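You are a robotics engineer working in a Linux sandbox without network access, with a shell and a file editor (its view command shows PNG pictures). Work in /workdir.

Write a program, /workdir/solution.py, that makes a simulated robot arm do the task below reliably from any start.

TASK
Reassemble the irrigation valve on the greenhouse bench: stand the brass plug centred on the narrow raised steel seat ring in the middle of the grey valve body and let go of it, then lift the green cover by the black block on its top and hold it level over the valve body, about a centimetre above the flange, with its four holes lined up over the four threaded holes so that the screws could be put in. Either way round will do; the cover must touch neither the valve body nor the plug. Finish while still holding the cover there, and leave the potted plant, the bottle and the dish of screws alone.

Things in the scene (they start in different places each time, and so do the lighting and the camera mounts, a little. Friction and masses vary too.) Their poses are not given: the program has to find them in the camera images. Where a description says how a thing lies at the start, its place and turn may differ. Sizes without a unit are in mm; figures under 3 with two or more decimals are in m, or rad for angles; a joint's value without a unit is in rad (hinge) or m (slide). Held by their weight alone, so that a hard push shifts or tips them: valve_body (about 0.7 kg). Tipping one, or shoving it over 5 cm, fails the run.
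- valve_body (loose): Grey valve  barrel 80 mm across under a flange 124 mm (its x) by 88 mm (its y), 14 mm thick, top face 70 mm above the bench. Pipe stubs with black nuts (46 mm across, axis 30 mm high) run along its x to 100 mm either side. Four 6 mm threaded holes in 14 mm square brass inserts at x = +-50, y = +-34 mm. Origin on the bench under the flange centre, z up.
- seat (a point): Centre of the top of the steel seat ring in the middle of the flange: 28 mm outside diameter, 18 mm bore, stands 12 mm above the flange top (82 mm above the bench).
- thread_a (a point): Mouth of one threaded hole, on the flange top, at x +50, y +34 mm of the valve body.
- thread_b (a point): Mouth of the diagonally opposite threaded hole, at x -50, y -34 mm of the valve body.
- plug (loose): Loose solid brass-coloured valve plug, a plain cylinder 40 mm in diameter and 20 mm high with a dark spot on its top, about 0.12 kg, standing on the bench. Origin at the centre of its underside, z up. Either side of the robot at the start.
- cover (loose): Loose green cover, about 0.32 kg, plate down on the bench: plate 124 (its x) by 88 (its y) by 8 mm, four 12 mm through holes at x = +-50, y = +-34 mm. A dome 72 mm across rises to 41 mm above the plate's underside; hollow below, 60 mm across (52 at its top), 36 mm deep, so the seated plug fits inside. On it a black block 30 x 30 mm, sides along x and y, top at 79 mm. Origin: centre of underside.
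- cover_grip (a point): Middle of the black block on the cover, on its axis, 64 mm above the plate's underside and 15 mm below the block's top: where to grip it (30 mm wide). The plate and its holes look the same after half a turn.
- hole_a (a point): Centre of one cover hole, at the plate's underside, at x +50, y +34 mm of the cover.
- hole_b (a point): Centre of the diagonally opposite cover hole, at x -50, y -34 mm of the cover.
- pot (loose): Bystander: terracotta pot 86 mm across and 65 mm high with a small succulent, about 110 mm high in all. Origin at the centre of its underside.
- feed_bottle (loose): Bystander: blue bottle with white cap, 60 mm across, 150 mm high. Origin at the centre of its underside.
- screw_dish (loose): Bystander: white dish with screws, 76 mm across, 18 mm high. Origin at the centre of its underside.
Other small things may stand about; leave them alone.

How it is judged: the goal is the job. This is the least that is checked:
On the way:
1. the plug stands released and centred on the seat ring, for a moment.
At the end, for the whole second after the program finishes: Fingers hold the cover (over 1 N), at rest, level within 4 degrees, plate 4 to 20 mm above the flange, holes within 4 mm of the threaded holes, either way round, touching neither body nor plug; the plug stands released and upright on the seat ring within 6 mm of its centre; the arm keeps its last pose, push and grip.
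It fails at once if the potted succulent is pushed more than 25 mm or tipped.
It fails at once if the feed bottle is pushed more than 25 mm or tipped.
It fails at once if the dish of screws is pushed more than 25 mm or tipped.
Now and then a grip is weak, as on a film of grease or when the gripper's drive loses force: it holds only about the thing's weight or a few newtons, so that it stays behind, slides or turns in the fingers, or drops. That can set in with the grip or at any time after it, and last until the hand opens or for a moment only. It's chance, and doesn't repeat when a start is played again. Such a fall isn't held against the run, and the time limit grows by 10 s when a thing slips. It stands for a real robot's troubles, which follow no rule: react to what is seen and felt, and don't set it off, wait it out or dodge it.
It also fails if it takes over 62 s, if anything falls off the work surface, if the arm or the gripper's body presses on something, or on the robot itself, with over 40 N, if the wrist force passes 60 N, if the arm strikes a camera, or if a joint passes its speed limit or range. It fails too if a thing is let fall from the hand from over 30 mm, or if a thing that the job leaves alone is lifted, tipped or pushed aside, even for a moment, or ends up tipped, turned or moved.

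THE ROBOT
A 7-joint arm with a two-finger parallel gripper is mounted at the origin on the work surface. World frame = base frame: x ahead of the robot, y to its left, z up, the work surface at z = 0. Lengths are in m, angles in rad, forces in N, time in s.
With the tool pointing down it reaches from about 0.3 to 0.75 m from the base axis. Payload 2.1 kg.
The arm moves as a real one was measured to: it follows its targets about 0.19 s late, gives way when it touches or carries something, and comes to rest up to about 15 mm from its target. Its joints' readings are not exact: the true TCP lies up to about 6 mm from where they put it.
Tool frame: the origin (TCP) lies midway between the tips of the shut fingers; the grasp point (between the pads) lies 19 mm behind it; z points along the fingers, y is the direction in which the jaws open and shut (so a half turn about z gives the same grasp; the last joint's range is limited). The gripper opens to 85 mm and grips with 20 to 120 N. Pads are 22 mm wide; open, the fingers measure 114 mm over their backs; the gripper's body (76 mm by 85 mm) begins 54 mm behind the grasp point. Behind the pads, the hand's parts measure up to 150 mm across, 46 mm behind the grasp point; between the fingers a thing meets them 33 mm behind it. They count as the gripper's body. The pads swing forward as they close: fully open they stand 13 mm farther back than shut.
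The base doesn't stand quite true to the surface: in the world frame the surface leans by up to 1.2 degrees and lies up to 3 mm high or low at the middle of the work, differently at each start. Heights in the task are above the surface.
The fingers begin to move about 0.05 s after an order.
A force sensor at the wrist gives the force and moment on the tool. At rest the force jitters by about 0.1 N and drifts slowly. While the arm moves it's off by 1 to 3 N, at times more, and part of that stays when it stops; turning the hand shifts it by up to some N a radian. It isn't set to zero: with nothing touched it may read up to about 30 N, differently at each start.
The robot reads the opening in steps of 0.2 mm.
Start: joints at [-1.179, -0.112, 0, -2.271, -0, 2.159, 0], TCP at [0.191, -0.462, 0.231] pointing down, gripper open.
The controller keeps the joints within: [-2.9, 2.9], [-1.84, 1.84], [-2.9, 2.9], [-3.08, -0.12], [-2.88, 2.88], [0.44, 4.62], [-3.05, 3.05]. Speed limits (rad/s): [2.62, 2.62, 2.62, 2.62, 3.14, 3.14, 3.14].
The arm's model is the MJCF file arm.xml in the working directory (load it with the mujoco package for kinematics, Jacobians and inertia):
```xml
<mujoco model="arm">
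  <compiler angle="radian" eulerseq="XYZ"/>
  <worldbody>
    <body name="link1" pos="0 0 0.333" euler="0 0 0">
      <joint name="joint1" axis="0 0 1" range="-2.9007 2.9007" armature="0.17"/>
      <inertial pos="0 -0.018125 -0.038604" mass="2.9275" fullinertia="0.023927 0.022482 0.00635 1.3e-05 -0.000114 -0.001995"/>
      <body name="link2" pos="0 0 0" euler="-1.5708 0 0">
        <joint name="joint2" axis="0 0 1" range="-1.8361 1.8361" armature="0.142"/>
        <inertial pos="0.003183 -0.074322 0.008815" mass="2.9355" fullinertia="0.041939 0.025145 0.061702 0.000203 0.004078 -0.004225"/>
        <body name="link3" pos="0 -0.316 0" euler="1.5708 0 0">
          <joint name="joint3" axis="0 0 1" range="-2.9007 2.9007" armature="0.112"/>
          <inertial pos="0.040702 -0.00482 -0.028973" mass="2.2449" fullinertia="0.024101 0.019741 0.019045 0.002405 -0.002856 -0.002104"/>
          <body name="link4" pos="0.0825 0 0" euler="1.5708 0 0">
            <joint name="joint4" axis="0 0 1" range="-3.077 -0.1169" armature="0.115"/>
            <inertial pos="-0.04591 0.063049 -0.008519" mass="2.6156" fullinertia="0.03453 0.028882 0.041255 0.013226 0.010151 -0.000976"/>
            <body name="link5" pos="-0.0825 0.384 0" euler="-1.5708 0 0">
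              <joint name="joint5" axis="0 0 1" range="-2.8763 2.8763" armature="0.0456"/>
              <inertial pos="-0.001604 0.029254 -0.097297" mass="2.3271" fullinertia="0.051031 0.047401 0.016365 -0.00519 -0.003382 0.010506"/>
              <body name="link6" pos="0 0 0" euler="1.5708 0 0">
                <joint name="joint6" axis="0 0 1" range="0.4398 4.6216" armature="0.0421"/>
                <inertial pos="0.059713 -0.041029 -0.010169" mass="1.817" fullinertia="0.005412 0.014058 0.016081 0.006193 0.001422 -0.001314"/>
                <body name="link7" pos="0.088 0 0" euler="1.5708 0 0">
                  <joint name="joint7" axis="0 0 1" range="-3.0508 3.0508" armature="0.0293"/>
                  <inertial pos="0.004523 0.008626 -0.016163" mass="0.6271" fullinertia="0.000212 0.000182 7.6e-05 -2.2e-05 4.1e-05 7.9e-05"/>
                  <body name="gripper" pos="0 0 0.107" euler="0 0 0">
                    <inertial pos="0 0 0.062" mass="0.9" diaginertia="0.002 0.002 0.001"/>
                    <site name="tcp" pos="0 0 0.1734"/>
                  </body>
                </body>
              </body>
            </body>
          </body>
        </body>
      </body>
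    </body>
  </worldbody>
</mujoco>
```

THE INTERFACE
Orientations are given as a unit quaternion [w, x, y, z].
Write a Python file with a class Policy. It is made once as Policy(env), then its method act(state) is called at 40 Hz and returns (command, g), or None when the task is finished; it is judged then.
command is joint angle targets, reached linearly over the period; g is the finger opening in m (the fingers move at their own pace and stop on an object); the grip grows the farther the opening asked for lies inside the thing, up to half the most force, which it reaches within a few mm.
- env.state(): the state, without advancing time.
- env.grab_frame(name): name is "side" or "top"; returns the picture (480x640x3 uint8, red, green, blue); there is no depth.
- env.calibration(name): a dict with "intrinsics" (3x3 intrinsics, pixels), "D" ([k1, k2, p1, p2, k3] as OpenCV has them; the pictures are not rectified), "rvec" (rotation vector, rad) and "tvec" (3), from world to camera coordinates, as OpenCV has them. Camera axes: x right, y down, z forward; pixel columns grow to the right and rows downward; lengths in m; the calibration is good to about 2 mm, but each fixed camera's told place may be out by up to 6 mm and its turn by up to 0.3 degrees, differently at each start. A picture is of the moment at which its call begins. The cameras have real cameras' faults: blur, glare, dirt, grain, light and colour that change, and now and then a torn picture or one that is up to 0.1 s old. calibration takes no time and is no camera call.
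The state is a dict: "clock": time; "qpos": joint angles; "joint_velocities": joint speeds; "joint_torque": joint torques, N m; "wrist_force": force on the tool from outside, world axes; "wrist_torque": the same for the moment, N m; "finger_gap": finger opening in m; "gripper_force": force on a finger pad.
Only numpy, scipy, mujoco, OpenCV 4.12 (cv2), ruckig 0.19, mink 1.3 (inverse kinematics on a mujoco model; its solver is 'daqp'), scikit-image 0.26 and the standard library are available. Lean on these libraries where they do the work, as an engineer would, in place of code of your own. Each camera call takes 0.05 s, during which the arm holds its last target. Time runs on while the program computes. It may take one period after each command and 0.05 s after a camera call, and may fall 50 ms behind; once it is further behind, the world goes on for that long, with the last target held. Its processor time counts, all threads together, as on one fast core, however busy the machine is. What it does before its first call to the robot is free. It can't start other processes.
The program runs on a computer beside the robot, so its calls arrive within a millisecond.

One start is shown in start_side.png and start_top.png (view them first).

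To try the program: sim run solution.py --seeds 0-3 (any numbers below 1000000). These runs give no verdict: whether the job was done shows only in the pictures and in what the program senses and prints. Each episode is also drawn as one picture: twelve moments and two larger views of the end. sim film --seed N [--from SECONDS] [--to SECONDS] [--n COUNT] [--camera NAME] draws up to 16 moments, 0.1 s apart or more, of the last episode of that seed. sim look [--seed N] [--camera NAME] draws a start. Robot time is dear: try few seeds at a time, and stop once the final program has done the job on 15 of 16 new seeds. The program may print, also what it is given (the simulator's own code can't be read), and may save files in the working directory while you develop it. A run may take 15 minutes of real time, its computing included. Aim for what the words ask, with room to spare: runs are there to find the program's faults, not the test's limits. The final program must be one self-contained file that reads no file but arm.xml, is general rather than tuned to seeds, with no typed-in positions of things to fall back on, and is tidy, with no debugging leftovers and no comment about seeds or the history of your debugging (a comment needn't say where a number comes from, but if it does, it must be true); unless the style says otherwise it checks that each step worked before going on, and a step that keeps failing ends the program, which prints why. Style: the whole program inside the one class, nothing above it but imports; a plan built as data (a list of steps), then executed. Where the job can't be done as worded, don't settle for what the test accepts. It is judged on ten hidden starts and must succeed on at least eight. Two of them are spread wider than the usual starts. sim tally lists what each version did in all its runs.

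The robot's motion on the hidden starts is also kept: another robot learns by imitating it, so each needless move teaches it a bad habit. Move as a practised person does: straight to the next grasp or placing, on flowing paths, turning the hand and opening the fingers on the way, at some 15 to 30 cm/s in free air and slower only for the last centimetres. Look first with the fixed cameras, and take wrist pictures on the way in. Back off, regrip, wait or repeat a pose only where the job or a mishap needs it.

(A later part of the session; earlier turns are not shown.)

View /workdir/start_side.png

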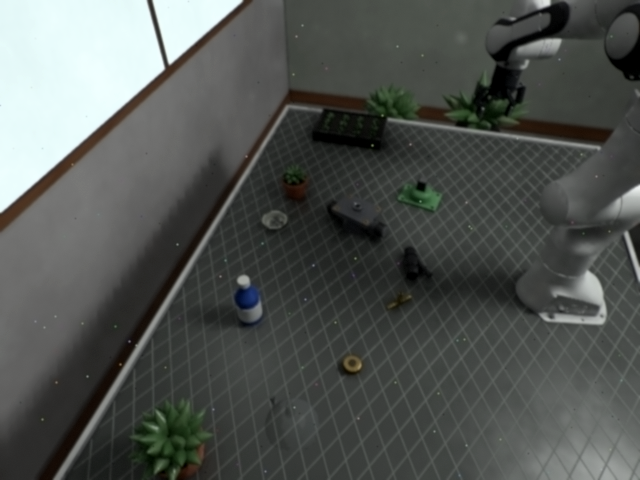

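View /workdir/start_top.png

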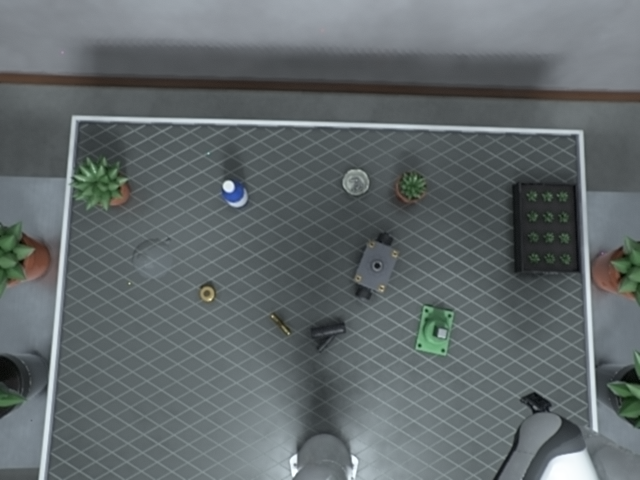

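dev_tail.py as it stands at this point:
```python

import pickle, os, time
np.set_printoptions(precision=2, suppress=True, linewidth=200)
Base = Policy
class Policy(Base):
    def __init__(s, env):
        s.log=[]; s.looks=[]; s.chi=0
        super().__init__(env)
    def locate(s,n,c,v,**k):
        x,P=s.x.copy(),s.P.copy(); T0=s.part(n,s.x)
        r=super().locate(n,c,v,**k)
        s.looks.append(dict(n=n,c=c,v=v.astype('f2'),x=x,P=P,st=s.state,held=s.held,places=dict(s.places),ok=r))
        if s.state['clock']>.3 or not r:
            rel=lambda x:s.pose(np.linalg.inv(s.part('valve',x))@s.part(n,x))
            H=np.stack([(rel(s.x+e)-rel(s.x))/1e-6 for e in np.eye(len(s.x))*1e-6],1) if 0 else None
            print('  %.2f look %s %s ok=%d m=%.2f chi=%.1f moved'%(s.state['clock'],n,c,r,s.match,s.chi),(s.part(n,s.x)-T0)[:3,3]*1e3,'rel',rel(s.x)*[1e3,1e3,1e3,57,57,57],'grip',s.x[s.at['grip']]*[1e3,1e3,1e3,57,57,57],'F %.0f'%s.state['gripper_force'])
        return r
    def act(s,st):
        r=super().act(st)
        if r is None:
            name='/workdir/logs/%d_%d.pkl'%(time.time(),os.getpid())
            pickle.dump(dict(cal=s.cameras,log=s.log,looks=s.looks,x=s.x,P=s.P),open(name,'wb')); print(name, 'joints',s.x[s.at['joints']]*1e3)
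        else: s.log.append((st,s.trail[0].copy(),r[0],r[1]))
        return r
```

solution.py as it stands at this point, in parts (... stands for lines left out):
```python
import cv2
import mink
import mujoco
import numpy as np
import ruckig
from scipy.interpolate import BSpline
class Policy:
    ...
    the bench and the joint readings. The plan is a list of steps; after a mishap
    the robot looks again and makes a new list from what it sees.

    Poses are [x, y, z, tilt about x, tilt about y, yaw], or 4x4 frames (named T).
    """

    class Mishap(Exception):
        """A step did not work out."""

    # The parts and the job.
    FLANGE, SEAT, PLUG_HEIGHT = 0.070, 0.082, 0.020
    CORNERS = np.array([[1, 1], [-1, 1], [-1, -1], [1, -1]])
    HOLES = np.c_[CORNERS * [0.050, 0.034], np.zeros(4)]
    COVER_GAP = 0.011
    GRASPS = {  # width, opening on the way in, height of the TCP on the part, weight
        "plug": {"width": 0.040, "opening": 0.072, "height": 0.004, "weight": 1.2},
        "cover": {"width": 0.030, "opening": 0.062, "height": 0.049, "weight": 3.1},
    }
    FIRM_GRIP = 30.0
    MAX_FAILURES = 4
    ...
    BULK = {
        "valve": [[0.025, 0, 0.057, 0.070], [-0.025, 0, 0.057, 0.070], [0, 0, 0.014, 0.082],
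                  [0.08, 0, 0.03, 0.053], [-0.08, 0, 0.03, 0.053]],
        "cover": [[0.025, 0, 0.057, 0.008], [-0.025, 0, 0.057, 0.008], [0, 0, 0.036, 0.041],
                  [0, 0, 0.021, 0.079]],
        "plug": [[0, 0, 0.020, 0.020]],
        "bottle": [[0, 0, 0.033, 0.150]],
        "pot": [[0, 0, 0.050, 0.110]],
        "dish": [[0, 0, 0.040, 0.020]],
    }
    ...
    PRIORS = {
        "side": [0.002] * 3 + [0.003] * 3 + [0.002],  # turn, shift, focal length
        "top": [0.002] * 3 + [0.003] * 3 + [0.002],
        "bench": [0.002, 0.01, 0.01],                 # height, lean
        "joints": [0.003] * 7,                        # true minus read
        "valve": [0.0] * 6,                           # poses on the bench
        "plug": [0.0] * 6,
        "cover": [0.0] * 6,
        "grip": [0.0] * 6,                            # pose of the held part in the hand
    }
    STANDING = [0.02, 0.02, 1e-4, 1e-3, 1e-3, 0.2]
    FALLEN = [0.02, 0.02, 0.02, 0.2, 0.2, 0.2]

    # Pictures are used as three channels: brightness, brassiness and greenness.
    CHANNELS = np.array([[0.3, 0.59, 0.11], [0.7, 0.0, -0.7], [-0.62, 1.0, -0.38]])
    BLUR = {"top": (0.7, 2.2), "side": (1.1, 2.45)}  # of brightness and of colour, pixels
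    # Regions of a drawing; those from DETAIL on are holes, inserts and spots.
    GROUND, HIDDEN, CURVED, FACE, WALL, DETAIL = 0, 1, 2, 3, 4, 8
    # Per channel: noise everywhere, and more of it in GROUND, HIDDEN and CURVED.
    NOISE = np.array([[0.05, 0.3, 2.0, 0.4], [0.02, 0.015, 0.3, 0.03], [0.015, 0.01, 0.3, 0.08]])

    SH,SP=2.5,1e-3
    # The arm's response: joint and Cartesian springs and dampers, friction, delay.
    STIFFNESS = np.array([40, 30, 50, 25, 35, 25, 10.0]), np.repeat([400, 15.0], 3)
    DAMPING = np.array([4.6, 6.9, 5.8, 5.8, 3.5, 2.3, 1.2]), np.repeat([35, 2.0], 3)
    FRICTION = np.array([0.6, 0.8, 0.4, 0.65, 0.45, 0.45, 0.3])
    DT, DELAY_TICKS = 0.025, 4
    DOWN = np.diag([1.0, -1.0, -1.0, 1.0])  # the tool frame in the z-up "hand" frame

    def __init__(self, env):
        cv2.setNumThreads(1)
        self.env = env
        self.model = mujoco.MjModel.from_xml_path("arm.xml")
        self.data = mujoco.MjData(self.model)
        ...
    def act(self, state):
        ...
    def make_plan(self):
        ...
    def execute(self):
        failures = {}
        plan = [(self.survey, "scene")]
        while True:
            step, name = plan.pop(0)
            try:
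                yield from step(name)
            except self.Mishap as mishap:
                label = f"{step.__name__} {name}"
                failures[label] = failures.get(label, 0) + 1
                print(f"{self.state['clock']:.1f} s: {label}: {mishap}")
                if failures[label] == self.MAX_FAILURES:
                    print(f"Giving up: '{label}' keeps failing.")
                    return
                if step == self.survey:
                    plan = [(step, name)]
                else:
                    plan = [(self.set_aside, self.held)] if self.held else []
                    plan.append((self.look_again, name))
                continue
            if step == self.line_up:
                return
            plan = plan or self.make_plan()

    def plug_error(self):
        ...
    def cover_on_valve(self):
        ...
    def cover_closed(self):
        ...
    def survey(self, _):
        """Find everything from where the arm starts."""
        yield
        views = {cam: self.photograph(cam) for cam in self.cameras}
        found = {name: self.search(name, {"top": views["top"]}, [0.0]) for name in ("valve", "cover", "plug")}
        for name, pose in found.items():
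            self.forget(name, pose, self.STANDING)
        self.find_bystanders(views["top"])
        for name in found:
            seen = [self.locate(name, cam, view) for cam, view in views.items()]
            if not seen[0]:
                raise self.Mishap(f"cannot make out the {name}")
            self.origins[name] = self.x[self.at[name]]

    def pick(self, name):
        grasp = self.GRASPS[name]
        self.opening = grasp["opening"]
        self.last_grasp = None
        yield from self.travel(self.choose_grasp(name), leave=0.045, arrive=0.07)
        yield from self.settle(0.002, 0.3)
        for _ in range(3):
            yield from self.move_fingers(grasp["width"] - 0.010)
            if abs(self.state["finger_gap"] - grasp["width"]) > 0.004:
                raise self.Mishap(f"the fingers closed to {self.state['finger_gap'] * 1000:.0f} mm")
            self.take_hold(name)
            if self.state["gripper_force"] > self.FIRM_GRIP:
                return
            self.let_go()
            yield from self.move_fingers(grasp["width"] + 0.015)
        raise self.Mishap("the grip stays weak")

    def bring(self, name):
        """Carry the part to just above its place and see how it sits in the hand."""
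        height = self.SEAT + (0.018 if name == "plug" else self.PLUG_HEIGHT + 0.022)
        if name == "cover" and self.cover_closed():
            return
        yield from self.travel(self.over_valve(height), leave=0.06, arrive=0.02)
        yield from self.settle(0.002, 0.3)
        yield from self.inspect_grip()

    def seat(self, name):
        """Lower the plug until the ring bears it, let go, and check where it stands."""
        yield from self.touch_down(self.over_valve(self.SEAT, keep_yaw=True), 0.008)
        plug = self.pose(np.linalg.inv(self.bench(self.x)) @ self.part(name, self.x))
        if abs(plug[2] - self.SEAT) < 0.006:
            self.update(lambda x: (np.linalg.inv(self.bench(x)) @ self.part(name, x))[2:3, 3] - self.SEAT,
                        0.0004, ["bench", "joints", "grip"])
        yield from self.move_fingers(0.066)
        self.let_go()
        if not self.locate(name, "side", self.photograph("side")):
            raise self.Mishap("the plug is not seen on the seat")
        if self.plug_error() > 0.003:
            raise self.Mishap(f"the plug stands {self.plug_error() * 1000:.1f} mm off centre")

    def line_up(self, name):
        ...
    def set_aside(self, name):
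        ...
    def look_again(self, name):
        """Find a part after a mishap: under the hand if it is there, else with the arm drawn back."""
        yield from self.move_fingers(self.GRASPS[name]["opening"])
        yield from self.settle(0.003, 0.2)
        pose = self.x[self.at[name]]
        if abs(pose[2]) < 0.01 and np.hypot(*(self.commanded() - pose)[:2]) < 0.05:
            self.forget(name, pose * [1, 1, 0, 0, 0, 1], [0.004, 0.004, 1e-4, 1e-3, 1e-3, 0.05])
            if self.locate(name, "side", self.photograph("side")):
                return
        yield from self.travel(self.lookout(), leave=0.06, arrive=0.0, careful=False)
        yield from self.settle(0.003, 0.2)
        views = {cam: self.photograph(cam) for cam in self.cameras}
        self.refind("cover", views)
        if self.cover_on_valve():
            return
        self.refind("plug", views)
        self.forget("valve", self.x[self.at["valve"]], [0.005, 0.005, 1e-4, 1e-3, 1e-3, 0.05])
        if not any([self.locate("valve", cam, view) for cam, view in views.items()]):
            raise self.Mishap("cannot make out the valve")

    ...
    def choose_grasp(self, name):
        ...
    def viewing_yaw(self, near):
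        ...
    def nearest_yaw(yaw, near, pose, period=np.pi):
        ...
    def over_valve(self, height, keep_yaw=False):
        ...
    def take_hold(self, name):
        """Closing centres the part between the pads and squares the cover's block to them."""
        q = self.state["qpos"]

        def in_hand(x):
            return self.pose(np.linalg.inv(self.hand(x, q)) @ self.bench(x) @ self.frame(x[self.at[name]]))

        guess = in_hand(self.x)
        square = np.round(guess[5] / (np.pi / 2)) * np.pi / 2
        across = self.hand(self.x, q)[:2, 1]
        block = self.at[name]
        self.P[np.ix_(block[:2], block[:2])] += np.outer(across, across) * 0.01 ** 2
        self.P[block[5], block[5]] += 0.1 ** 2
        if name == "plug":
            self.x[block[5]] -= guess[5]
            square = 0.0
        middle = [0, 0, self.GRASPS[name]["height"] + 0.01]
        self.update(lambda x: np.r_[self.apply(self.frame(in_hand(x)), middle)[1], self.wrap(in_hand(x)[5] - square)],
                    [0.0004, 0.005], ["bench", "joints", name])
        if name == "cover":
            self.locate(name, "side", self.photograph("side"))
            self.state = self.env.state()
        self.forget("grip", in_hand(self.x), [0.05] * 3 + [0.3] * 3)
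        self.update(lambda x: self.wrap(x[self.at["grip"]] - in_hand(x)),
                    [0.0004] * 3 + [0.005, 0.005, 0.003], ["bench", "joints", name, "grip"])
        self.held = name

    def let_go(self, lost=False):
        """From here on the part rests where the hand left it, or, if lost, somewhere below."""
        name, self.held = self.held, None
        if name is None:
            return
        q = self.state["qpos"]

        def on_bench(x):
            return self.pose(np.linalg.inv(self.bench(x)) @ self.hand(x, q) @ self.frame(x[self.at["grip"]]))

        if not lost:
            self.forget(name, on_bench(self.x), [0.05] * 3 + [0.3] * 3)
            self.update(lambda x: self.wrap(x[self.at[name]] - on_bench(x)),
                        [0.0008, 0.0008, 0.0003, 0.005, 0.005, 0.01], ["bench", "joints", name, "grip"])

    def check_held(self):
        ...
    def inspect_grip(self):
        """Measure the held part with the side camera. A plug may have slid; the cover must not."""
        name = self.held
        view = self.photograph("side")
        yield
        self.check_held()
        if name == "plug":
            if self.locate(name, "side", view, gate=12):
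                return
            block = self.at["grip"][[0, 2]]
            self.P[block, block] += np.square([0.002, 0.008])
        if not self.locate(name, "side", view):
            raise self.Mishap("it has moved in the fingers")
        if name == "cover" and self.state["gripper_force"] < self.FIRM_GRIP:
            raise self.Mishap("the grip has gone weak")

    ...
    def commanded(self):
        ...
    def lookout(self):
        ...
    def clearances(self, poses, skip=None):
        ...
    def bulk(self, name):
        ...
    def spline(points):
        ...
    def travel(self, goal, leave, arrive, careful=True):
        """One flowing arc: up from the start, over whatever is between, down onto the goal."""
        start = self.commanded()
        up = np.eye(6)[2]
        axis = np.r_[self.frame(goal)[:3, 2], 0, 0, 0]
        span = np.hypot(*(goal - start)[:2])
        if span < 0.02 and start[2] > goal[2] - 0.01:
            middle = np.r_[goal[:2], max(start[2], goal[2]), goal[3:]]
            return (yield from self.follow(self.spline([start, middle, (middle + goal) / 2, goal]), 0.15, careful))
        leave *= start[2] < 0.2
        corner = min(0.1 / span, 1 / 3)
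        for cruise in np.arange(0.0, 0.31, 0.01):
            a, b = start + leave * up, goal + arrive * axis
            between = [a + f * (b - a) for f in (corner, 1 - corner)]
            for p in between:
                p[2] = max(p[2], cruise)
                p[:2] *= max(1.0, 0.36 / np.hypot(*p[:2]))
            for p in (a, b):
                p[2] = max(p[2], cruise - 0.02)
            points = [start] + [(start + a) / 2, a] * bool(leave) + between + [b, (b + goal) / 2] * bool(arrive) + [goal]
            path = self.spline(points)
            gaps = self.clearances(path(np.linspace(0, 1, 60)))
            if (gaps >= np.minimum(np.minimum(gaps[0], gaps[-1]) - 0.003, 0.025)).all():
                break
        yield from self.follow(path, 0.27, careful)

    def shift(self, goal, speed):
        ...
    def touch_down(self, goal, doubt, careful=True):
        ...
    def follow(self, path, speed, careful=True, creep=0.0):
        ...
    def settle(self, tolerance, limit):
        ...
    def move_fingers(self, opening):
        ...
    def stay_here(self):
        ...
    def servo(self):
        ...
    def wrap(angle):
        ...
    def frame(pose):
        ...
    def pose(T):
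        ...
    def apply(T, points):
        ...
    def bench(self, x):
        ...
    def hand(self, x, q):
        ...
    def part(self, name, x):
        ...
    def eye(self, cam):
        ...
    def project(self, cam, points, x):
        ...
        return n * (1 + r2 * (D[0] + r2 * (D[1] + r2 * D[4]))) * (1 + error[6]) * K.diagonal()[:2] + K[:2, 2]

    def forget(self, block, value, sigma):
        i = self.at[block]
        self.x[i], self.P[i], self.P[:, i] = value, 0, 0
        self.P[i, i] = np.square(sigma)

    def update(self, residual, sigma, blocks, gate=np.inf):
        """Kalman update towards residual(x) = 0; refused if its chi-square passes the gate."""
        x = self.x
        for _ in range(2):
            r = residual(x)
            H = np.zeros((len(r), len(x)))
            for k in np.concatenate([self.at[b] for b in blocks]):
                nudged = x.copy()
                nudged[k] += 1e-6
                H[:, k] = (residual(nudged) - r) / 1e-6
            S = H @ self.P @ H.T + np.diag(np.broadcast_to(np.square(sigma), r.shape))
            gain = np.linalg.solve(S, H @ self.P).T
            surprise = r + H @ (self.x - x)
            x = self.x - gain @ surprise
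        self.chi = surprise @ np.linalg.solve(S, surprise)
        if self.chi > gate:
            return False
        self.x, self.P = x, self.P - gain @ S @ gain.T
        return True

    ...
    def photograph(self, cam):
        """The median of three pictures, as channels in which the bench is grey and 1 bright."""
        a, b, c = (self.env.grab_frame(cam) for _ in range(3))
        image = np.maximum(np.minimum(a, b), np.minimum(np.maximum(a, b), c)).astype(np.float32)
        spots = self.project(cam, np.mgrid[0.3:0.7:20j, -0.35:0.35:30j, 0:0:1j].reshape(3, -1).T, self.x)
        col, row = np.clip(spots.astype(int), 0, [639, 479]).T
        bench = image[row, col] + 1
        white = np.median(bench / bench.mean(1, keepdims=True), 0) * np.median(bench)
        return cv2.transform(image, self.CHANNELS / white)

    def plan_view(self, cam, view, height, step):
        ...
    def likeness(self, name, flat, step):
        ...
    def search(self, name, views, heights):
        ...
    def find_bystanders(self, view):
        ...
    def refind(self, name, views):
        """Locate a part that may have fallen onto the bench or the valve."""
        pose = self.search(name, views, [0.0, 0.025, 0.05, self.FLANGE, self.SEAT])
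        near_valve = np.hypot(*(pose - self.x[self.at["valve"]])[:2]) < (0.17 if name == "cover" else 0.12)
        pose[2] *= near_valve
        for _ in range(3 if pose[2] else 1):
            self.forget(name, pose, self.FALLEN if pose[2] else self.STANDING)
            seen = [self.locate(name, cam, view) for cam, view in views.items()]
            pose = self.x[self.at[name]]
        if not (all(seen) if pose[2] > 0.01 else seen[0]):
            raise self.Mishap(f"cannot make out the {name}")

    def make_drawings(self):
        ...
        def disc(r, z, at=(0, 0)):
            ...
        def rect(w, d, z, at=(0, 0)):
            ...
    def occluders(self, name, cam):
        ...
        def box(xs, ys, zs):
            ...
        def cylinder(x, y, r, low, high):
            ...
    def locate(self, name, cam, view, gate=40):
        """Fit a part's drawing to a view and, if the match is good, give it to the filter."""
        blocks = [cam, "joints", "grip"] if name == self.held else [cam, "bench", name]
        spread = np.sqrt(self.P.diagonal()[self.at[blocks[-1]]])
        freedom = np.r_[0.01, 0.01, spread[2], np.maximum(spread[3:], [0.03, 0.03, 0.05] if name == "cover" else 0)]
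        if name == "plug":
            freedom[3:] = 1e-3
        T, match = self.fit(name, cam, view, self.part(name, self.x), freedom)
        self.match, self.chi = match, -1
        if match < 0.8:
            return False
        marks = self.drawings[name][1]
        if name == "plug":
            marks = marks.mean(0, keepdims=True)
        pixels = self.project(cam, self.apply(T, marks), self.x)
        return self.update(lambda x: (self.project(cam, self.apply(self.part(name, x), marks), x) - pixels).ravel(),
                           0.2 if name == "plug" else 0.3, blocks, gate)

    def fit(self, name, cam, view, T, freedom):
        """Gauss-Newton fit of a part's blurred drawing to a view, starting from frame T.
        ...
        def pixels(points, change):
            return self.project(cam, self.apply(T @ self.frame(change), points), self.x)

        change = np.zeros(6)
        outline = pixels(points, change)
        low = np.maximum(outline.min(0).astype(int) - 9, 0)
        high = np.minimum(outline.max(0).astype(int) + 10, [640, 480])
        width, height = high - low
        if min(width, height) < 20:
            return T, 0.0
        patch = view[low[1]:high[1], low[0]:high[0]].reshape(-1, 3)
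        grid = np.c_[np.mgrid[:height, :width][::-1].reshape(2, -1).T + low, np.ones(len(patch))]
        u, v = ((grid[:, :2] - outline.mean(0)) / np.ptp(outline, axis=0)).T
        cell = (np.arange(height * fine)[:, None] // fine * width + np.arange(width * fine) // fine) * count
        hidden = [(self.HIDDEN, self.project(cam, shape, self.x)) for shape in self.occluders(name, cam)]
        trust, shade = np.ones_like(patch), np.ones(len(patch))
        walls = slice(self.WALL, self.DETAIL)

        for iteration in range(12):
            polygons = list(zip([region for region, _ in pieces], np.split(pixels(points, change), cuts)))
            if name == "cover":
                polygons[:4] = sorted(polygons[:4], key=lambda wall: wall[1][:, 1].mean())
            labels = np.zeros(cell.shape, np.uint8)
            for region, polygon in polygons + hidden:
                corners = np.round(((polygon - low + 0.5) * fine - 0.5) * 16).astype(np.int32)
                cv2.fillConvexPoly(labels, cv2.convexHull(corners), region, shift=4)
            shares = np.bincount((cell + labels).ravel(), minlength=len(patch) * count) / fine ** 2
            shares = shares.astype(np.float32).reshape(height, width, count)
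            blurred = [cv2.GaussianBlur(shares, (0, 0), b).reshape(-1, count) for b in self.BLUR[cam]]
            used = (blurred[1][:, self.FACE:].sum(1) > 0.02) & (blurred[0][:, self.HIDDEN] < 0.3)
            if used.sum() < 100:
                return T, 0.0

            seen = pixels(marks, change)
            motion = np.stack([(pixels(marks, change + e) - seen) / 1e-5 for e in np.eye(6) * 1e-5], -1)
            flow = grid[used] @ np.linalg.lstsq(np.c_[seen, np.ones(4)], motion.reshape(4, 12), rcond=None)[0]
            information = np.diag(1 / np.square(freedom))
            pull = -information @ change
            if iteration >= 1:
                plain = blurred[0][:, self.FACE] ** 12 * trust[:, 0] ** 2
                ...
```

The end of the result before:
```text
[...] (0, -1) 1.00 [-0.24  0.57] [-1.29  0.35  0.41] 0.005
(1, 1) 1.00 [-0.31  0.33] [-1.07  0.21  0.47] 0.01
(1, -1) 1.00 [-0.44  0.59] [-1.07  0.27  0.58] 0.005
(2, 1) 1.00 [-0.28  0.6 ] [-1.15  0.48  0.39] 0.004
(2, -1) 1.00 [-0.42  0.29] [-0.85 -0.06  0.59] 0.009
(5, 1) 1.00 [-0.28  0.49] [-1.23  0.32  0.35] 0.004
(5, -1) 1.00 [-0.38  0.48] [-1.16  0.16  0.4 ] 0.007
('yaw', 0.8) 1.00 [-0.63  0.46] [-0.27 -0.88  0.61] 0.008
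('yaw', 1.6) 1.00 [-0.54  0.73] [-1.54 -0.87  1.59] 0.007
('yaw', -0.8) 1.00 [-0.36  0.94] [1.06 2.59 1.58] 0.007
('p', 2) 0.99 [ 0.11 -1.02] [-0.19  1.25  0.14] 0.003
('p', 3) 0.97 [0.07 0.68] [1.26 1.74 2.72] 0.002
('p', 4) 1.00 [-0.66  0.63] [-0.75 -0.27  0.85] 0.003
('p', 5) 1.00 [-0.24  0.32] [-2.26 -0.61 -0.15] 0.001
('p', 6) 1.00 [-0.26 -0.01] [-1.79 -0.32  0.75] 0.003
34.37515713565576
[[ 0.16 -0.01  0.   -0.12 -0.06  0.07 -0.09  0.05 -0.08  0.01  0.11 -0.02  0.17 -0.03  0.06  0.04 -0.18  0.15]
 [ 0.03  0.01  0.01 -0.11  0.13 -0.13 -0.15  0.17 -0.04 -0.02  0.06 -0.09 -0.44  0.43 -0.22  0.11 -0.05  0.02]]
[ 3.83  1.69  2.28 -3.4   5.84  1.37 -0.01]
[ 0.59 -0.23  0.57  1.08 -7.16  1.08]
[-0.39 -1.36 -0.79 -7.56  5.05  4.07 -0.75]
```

```bash
cd /workdir; python - <<'E'
s=open('solution.py').read()
def rep(a,b):
    global s
    assert s.count(a)==1,(s.count(a),a); s=s.replace(a,b)
rep('''        """A step did not work out."""
''','''        """A step did not work out; `lost` tells that the part has to be looked for again."""

        def __init__(self, reason, lost=True):
            super().__init__(reason)
            self.lost = lost
''')
rep('''                else:
                    plan = [(self.set_aside, self.held)] if self.held else []
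                    plan.append((self.look_again, name))
                continue
            if step == self.line_up:
                return
''','''                else:
                    plan = [(self.set_aside, self.held)] if self.held else []
                    plan += [(self.look_again, name)] if mishap.lost else []
            else:
                if step == self.line_up:
                    return
''')
rep('''mm off centre")''','''mm off centre", lost=False)''')
rep('''        plug = self.pose(np.linalg.inv(self.bench(self.x)) @ self.part(name, self.x))
        if abs(plug[2] - self.SEAT) < 0.006:
            self.update(lambda x: (np.linalg.inv(self.bench(x)) @ self.part(name, x))[2:3, 3] - self.SEAT,
                        0.0004, ["bench", "joints", "grip"])
''','''        self.rest_on_seat()
''')
rep('''    def let_go(self''','''    def rest_on_seat(self):
        """Contact tells the plug's height; if that is a surprise, it has slid in the fingers."""
        def above_seat(x):
            return (np.linalg.inv(self.bench(x)) @ self.part("plug", x))[2:3, 3] - self.SEAT

        if not self.update(above_seat, 0.0005, ["bench", "joints", "grip"], gate=9):
            self.doubt("grip", [0.002, 0, 0.008])
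            self.update(above_seat, 0.0005, ["bench", "joints", "grip"])

    def let_go(self''')
rep('''            block = self.at["grip"][[0, 2]]
            self.P[block, block] += np.square([0.002, 0.008])
''','''            self.doubt("grip", [0.002, 0, 0.008])
''')
rep('''    def update(self''','''    def doubt(self, block, sigma):
        i = self.at[block][:len(sigma)]
        self.P[i, i] += np.square(sigma)

    def update(self''')
rep("        self.last_grasp = None\n","")
rep("            self.state = self.env.state()\n","")
rep('''        a, b, c = (self.env.grab_frame(cam) for _ in range(3))
''','''        a = self.env.grab_frame(cam)
        self.state = self.env.state()
        b, c = self.env.grab_frame(cam), self.env.grab_frame(cam)
''')
rep('''        view = self.photograph("side")
        yield
        self.check_held()
''','''        view = self.photograph("side")
        self.check_held()
        self.doubt("grip", [0.0003] * 3)
''')
rep('''        q = self.state["qpos"]

        def in_hand(x):
            return self.pose(np.linalg.inv(self.hand(x, q)) @ self.bench(x) @ self.frame(x[self.at[name]]))
''','''        view = self.photograph("side") if name == "cover" else None
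        q = self.state["qpos"]

        def in_hand(x):
            return self.pose(np.linalg.inv(self.hand(x, q)) @ self.bench(x) @ self.frame(x[self.at[name]]))
''')
rep('''            self.locate(name, "side", self.photograph("side"))
        self.forget("grip"''','''            self.locate(name, "side", view)
        self.forget("grip"''')
rep('''        marks = self.drawings[name][1]
        if name == "plug":
            marks = marks.mean(0, keepdims=True)
        pixels = self.project(cam, self.apply(T, marks), self.x)
        return self.update(lambda x: (self.project(cam, self.apply(self.part(name, x), marks), x) - pixels).ravel(),
                           0.2 if name == "plug" else 0.3, blocks, gate)
''','''        marks = self.drawings[name][1]
        pixels = self.project(cam, self.apply(T, marks), self.x)

        def residual(x):
            off = self.project(cam, self.apply(self.part(name, x), marks), x) - pixels
            return np.r_[off.mean(0), (off - off.mean(0)).ravel()]

        return self.update(residual, np.repeat(self.FIT_ERROR[name][cam], [2, 8]), blocks, gate)
''')
rep('''    SH,SP=2.5,1e-3
''','''    SH,SP=2.5,1e-3
    # How far a fit is trusted, in pixels: for its centre and for its shape.
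    FIT_ERROR = {"valve": {"top": (0.12, 0.15), "side": (0.18, 0.4)},
                 "cover": {"top": (0.15, 0.25), "side": (0.25, 0.7)},
                 "plug": {"top": (0.15, 10.0), "side": (0.25, 10.0)}}

''')
rep('''            self.forget(name, pose, self.FALLEN if pose[2] else self.STANDING)
''','''            self.forget(name, pose, self.STANDING)
            if pose[2]:
                self.doubt(name, [0, 0, 0.02, 0.2, 0.2] if name == "cover" else [0, 0, 0.02])
''')
rep("    FALLEN = [0.02, 0.02, 0.02, 0.2, 0.2, 0.2]\n","")
rep('''            for region, polygon in polygons + hidden:
''','''            seen = pixels(marks, change)
            drift = (seen - pixels(marks, np.zeros(6))).mean(0) * (name == self.held)
            for region, polygon in polygons + [(self.HIDDEN, shape + drift) for shape in hidden]:
''')
rep('''            seen = pixels(marks, change)
            motion''','''            motion''')
rep("hidden = [(self.HIDDEN, self.project(cam, shape, self.x)) for","hidden = [self.project(cam, shape, self.x) for")
rep('''                p[2] = max(p[2], cruise)
''','''                p[2] = max(p[2], b[2], cruise)
''')
rep("[(start + a) / 2, a] * bool(leave) + between + [b, (b + goal) / 2] * bool(arrive)","[a] * bool(leave) + between + [b, (b + goal) / 2] * bool(arrive)")
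rep("corner = min(0.1 / span, 1 / 3)","corner = min(0.15 / span, 0.38)")
rep("leave=0.045, arrive=0.07","leave=0.05, arrive=0.08")
rep("leave=0.06, arrive=0.02","leave=0.09, arrive=0.025")
open('solution.py','w').write(s)
E
cat > dev_tail.py <<'E'

import pickle, os, time
np.set_printoptions(precision=2, suppress=True, linewidth=200)
Base = Policy
MM=np.array([1e3,1e3,1e3,57,57,57])
class Policy(Base):
    TRUTH=TRUTH_FLAG
    def __init__(s, env):
        s.log=[]; s.looks=[]; s.chi=0; s.ev=[]; s.depth=0; s.truth={}; s.photos=[]
        super().__init__(env)
    def photograph(s,c):
        v=super().photograph(c); s.photos.append((c,v.astype('f2'),s.state)); return v
    def rec(s,name,*a,**k):
        if s.depth==0: s.ev.append((name,a,k,s.state,len(s.photos)))
        s.depth+=1
        try: return getattr(Base,name)(s,*a,**k)
        finally: s.depth-=1
    def take_hold(s,n): return s.rec('take_hold',n)
    def rest_on_seat(s):
        z=(np.linalg.inv(s.bench(s.x))@s.part('plug',s.x))[2,3]; r=s.rec('rest_on_seat'); print('  contact at %.1f'%(z*1e3)); return r
    def let_go(s,**k): return s.rec('let_go',**k)
    def rel(s,n,x): return s.pose(np.linalg.inv(s.part('valve',x))@s.part(n,x))
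    def locate(s,n,c,v,**k):
        x,P=s.x.copy(),s.P.copy(); T0=s.part(n,s.x)
        if s.depth==0 and s.state['clock']>.5: s.ev.append(('locate',(n,c),k,s.state,len(s.photos)))
        r=super().locate(n,c,v,**k)
        s.looks.append(dict(n=n,c=c,v=v.astype('f2'),x=x,P=P,st=s.state,held=s.held,places=dict(s.places),ok=r))
        if s.state['clock']>.5 or not r:
            print('  %.2f %s %s ok=%d m=%.2f chi=%.1f moved'%(s.state['clock'],n,c,r,s.match,s.chi),(s.part(n,s.x)-T0)[:3,3]*1e3,'rel',s.rel(n,s.x)*MM,'grip',(s.x[s.at['grip']]*MM)[[0,2,5]],'F %.0f'%s.state['gripper_force'])
        return r
    def toptruth(s,n,z):
        v=Base.photograph(s,'top'); V=s.part('valve',s.x); r=s.rel(n,s.x); T0=V@s.frame([r[0],r[1],z,0,0,r[5]])
        T,m=s.fit(n,'top',v,T0,np.array([.01,.01,1e-4,1e-3,1e-3,.05])); return s.pose(np.linalg.inv(V)@T),m
    def bring(s,n):
        if n=='cover' and s.TRUTH:
            p,m=s.toptruth('plug',.082); print('  TRUTH plug',p[:2]*1e3,'m=%.2f'%m); s.truth['plug']=(p,m)
        yield from super().bring(n)
    def execute(s):
        yield from super().execute()
        if s.TRUTH and s.held=='cover':
            s.truth['nev']=len(s.ev); s.truth['state']=s.state; a=s.rel('cover',s.x)
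            yield from s.touch_down(s.commanded()-np.eye(6)[2]*.011,.02); b=s.rel('cover',s.x)
            for i in range(6): yield
            c=s.rel('cover',s.x)
            yield from s.move_fingers(.06); s.let_go()
            yield from s.follow(s.spline([s.commanded(),s.commanded()+[0,0,.05,0,0,0]]),.2)
            g=s.commanded(); g[:3]=[.42,-.3,.25]
            yield from s.travel(g,.03,0)
            yield from s.settle(.002,.3)
            p,m=s.toptruth('cover',.07); t=p-c+a; t[2]=a[2]-b[2]; t[5]=(t[5]+np.pi/2)%np.pi-np.pi/2; s.truth['cover']=t
            print('  TRUTH cover xy',t[:2]*1e3,'gap %.1f yaw %.2f'%(t[2]*1e3,t[5]*57),'m=%.2f'%m,' worst hole %.1f'%(1e3*np.linalg.norm((s.apply(s.frame(t*[1,1,0,0,0,1]),s.HOLES)-s.HOLES),axis=1).max()))
    def act(s,st):
        r=super().act(st)
        if r is None:
            name='/workdir/logs/%d_%d.pkl'%(time.time(),os.getpid())
            pickle.dump(dict(cal=s.cameras,log=s.log,looks=s.looks,x=s.x,P=s.P,ev=s.ev,photos=s.photos,truth=s.truth),open(name,'wb')); print(name)
        else: s.log.append((st,s.trail[0].copy(),r[0],r[1]))
        return r
E
cat > go.sh <<'E'
(cat solution.py; sed "s/TRUTH_FLAG/${2:-0}/" dev_tail.py; cat ${3:-/dev/null}) > dev.py; sim run dev.py --seeds $1 | grep -v "drawn\|printed"
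E
mkdir -p old; mv logs/* old/; sh go.sh 2-9 1
```

```text
seed 2: stopped at 7.77 s: the program stopped with an error, or used up its computing time (7.77 s, 0.17 s of it while the program computed)
  peaks (forces smoothed over 0.04 s; joint_speed as a share of its limit): {'wrist_N': 4.35, 'joint_speed': 0.32}
    Traceback (most recent call last):
      File "/workdir/dev.py", line 939, in act
        r=super().act(st)
      File "/workdir/dev.py", line 116, in act
        if next(self.program, "done") == "done":
           ~~~~^^^^^^^^^^^^^^^^^^^^^^
      File "/workdir/dev.py", line 925, in execute
        yield from super().execute()
      File "/workdir/dev.py", line 137, in execute
        yield from step(name)
      File "/workdir/dev.py", line 923, in bring
        yield from super().bring(n)
      File "/workdir/dev.py", line 208, in bring
        yield from self.inspect_grip()
    TypeError: 'NoneType' object is not iterable
      7.67 plug side ok=1 m=0.99 chi=3.6 moved [ 2.57 -0.74 -0.79] rel [  4.     3.84  98.53  -0.34   0.12 -45.96] grip [ 3.17 -6.11 -0.  ] F 61
seed 3: stopped at 6.61 s: the program stopped with an error, or used up its computing time (6.61 s, 0.18 s of it while the program computed)
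  peaks (forces smoothed over 0.04 s; joint_speed as a share of its limit): {'wrist_N': 10.04, 'joint_speed': 0.27}
    Traceback (most recent call last):
      File "/workdir/dev.py", line 939, in act
        r=super().act(st)
      File "/workdir/dev.py", line 116, in act
        if next(self.program, "done") == "done":
           ~~~~^^^^^^^^^^^^^^^^^^^^^^
      File "/workdir/dev.py", line 925, in execute
        yield from super().execute()
      File "/workdir/dev.py", line 137, in execute
        yield from step(name)
      File "/workdir/dev.py", line 923, in bring
        yield from super().bring(n)
      File "/workdir/dev.py", line 208, in bring
        yield from self.inspect_grip()
    TypeError: 'NoneType' object is not iterable
      6.51 plug side ok=1 m=0.99 chi=3.0 moved [0.35 0.5  1.57] rel [ -1.89  -1.2  100.62  -0.11   0.18 -74.25] grip [ 0.89 -2.93 -0.  ] F 61
seed 4: stopped at 6.68 s: the program stopped with an error, or used up its computing time (6.68 s, 0.21 s of it while the program computed)
  peaks (forces smoothed over 0.04 s; joint_speed as a share of its limit): {'wrist_N': 23.07, 'joint_speed': 0.28}
    Traceback (most recent call last):
      File "/workdir/dev.py", line 939, in act
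        r=super().act(st)
      File "/workdir/dev.py", line 116, in act
        if next(self.program, "done") == "done":
           ~~~~^^^^^^^^^^^^^^^^^^^^^^
      File "/workdir/dev.py", line 925, in execute
        yield from super().execute()
      File "/workdir/dev.py", line 137, in execute
        yield from step(name)
      File "/workdir/dev.py", line 923, in bring
        yield from super().bring(n)
      File "/workdir/dev.py", line 208, in bring
        yield from self.inspect_grip()
    TypeError: 'NoneType' object is not iterable
      6.58 plug side ok=1 m=0.98 chi=2.4 moved [-1.99 -0.11 -0.24] rel [ -4.77  -3.47  99.54   0.01   0.1  -47.28] grip [-0.26 -5.35  0.  ] F 60
seed 5: stopped at 5.87 s: the program stopped with an error, or used up its computing time (5.87 s, 0.17 s of it while the program computed)
  peaks (forces smoothed over 0.04 s; joint_speed as a share of its limit): {'wrist_N': 8.08, 'joint_speed': 0.27}
    Traceback (most recent call last):
      File "/workdir/dev.py", line 939, in act
        r=super().act(st)
      File "/workdir/dev.py", line 116, in act
        if next(self.program, "done") == "done":
           ~~~~^^^^^^^^^^^^^^^^^^^^^^
      File "/workdir/dev.py", line 925, in execute
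        yield from super().execute()
      File "/workdir/dev.py", line 137, in execute
        yield from step(name)
      File "/workdir/dev.py", line 923, in bring
        yield from super().bring(n)
      File "/workdir/dev.py", line 208, in bring
        yield from self.inspect_grip()
    TypeError: 'NoneType' object is not iterable
      5.78 plug side ok=1 m=0.99 chi=1.8 moved [-0.85 -3.1   0.24] rel [ -0.96  -3.21 100.93  -0.15   0.23 -57.34] grip [ 0.34 -2.58  0.  ] F 60
seed 6: stopped at 5.50 s: the program stopped with an error, or used up its computing time (5.5 s, 0.17 s of it while the program computed)
  peaks (forces smoothed over 0.04 s; joint_speed as a share of its limit): {'wrist_N': 19.91, 'joint_speed': 0.25}
    Traceback (most recent call last):
      File "/workdir/dev.py", line 939, in act
        r=super().act(st)
      File "/workdir/dev.py", line 116, in act
        if next(self.program, "done") == "done":
           ~~~~^^^^^^^^^^^^^^^^^^^^^^
      File "/workdir/dev.py", line 925, in execute
        yield from super().execute()
      File "/workdir/dev.py", line 137, in execute
        yield from step(name)
      File "/workdir/dev.py", line 923, in bring
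        yield from super().bring(n)
      File "/workdir/dev.py", line 208, in bring
        yield from self.inspect_grip()
    TypeError: 'NoneType' object is not iterable
      5.40 plug side ok=1 m=0.99 chi=3.5 moved [-1.32 -3.3   0.97] rel [ -3.4   -2.51 101.09   0.1    0.09 -62.68] grip [-1.36 -4.09  0.  ] F 60
seed 7: stopped at 6.55 s: the program stopped with an error, or used up its computing time (6.55 s, 0.2 s of it while the program computed)
  peaks (forces smoothed over 0.04 s; joint_speed as a share of its limit): {'wrist_N': 11.12, 'joint_speed': 0.32}
    Traceback (most recent call last):
      File "/workdir/dev.py", line 939, in act
        r=super().act(st)
      File "/workdir/dev.py", line 116, in act
        if next(self.program, "done") == "done":
           ~~~~^^^^^^^^^^^^^^^^^^^^^^
      File "/workdir/dev.py", line 925, in execute
        yield from super().execute()
      File "/workdir/dev.py", line 137, in execute
        yield from step(name)
      File "/workdir/dev.py", line 923, in bring
        yield from super().bring(n)
      File "/workdir/dev.py", line 208, in bring
        yield from self.inspect_grip()
    TypeError: 'NoneType' object is not iterable
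      6.45 plug side ok=1 m=0.99 chi=2.1 moved [-1.47 -0.22 -1.7 ] rel [ -2.17  -0.29  98.52   0.06   0.24 -54.1 ] grip [ 1.23 -4.1   0.  ] F 61
seed 8: stopped at 5.76 s: the program stopped with an error, or used up its computing time (5.76 s, 0.18 s of it while the program computed)
  peaks (forces smoothed over 0.04 s; joint_speed as a share of its limit): {'wrist_N': 8.16, 'joint_speed': 0.26}
    Traceback (most recent call last):
      File "/workdir/dev.py", line 939, in act
        r=super().act(st)
      File "/workdir/dev.py", line 116, in act
        if next(self.program, "done") == "done":
           ~~~~^^^^^^^^^^^^^^^^^^^^^^
      File "/workdir/dev.py", line 925, in execute
        yield from super().execute()
      File "/workdir/dev.py", line 137, in execute
        yield from step(name)
      File "/workdir/dev.py", line 923, in bring
        yield from super().bring(n)
      File "/workdir/dev.py", line 208, in bring
        yield from self.inspect_grip()
    TypeError: 'NoneType' object is not iterable
      5.66 plug side ok=1 m=0.99 chi=2.9 moved [-1.31 -3.7   0.5 ] rel [ -4.03  -3.13 101.41  -0.25   0.39 -86.82] grip [ 1.86 -2.    0.  ] F 60
seed 9: stopped at 5.53 s: the program stopped with an error, or used up its computing time (5.53 s, 0.17 s of it while the program computed)
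  peaks (forces smoothed over 0.04 s; joint_speed as a share of its limit): {'wrist_N': 24.81, 'joint_speed': 0.29}
    Traceback (most recent call last):
      File "/workdir/dev.py", line 939, in act
        r=super().act(st)
      File "/workdir/dev.py", line 116, in act
        if next(self.program, "done") == "done":
           ~~~~^^^^^^^^^^^^^^^^^^^^^^
      File "/workdir/dev.py", line 925, in execute
        yield from super().execute()
      File "/workdir/dev.py", line 137, in execute
        yield from step(name)
      File "/workdir/dev.py", line 923, in bring
        yield from super().bring(n)
      File "/workdir/dev.py", line 208, in bring
        yield from self.inspect_grip()
    TypeError: 'NoneType' object is not iterable
      0.23 valve side ok=0 m=0.74 chi=-1.0 moved [0. 0. 0.] rel [ 0.  0.  0. -0.  0. -0.] grip [0. 0. 0.] F 0
      5.42 plug side ok=1 m=0.99 chi=1.7 moved [1.13 0.26 0.44] rel [  3.22   0.1   99.76   0.    -0.05 -95.26] grip [-1.84 -6.51 -0.  ] F 62
8 run
```

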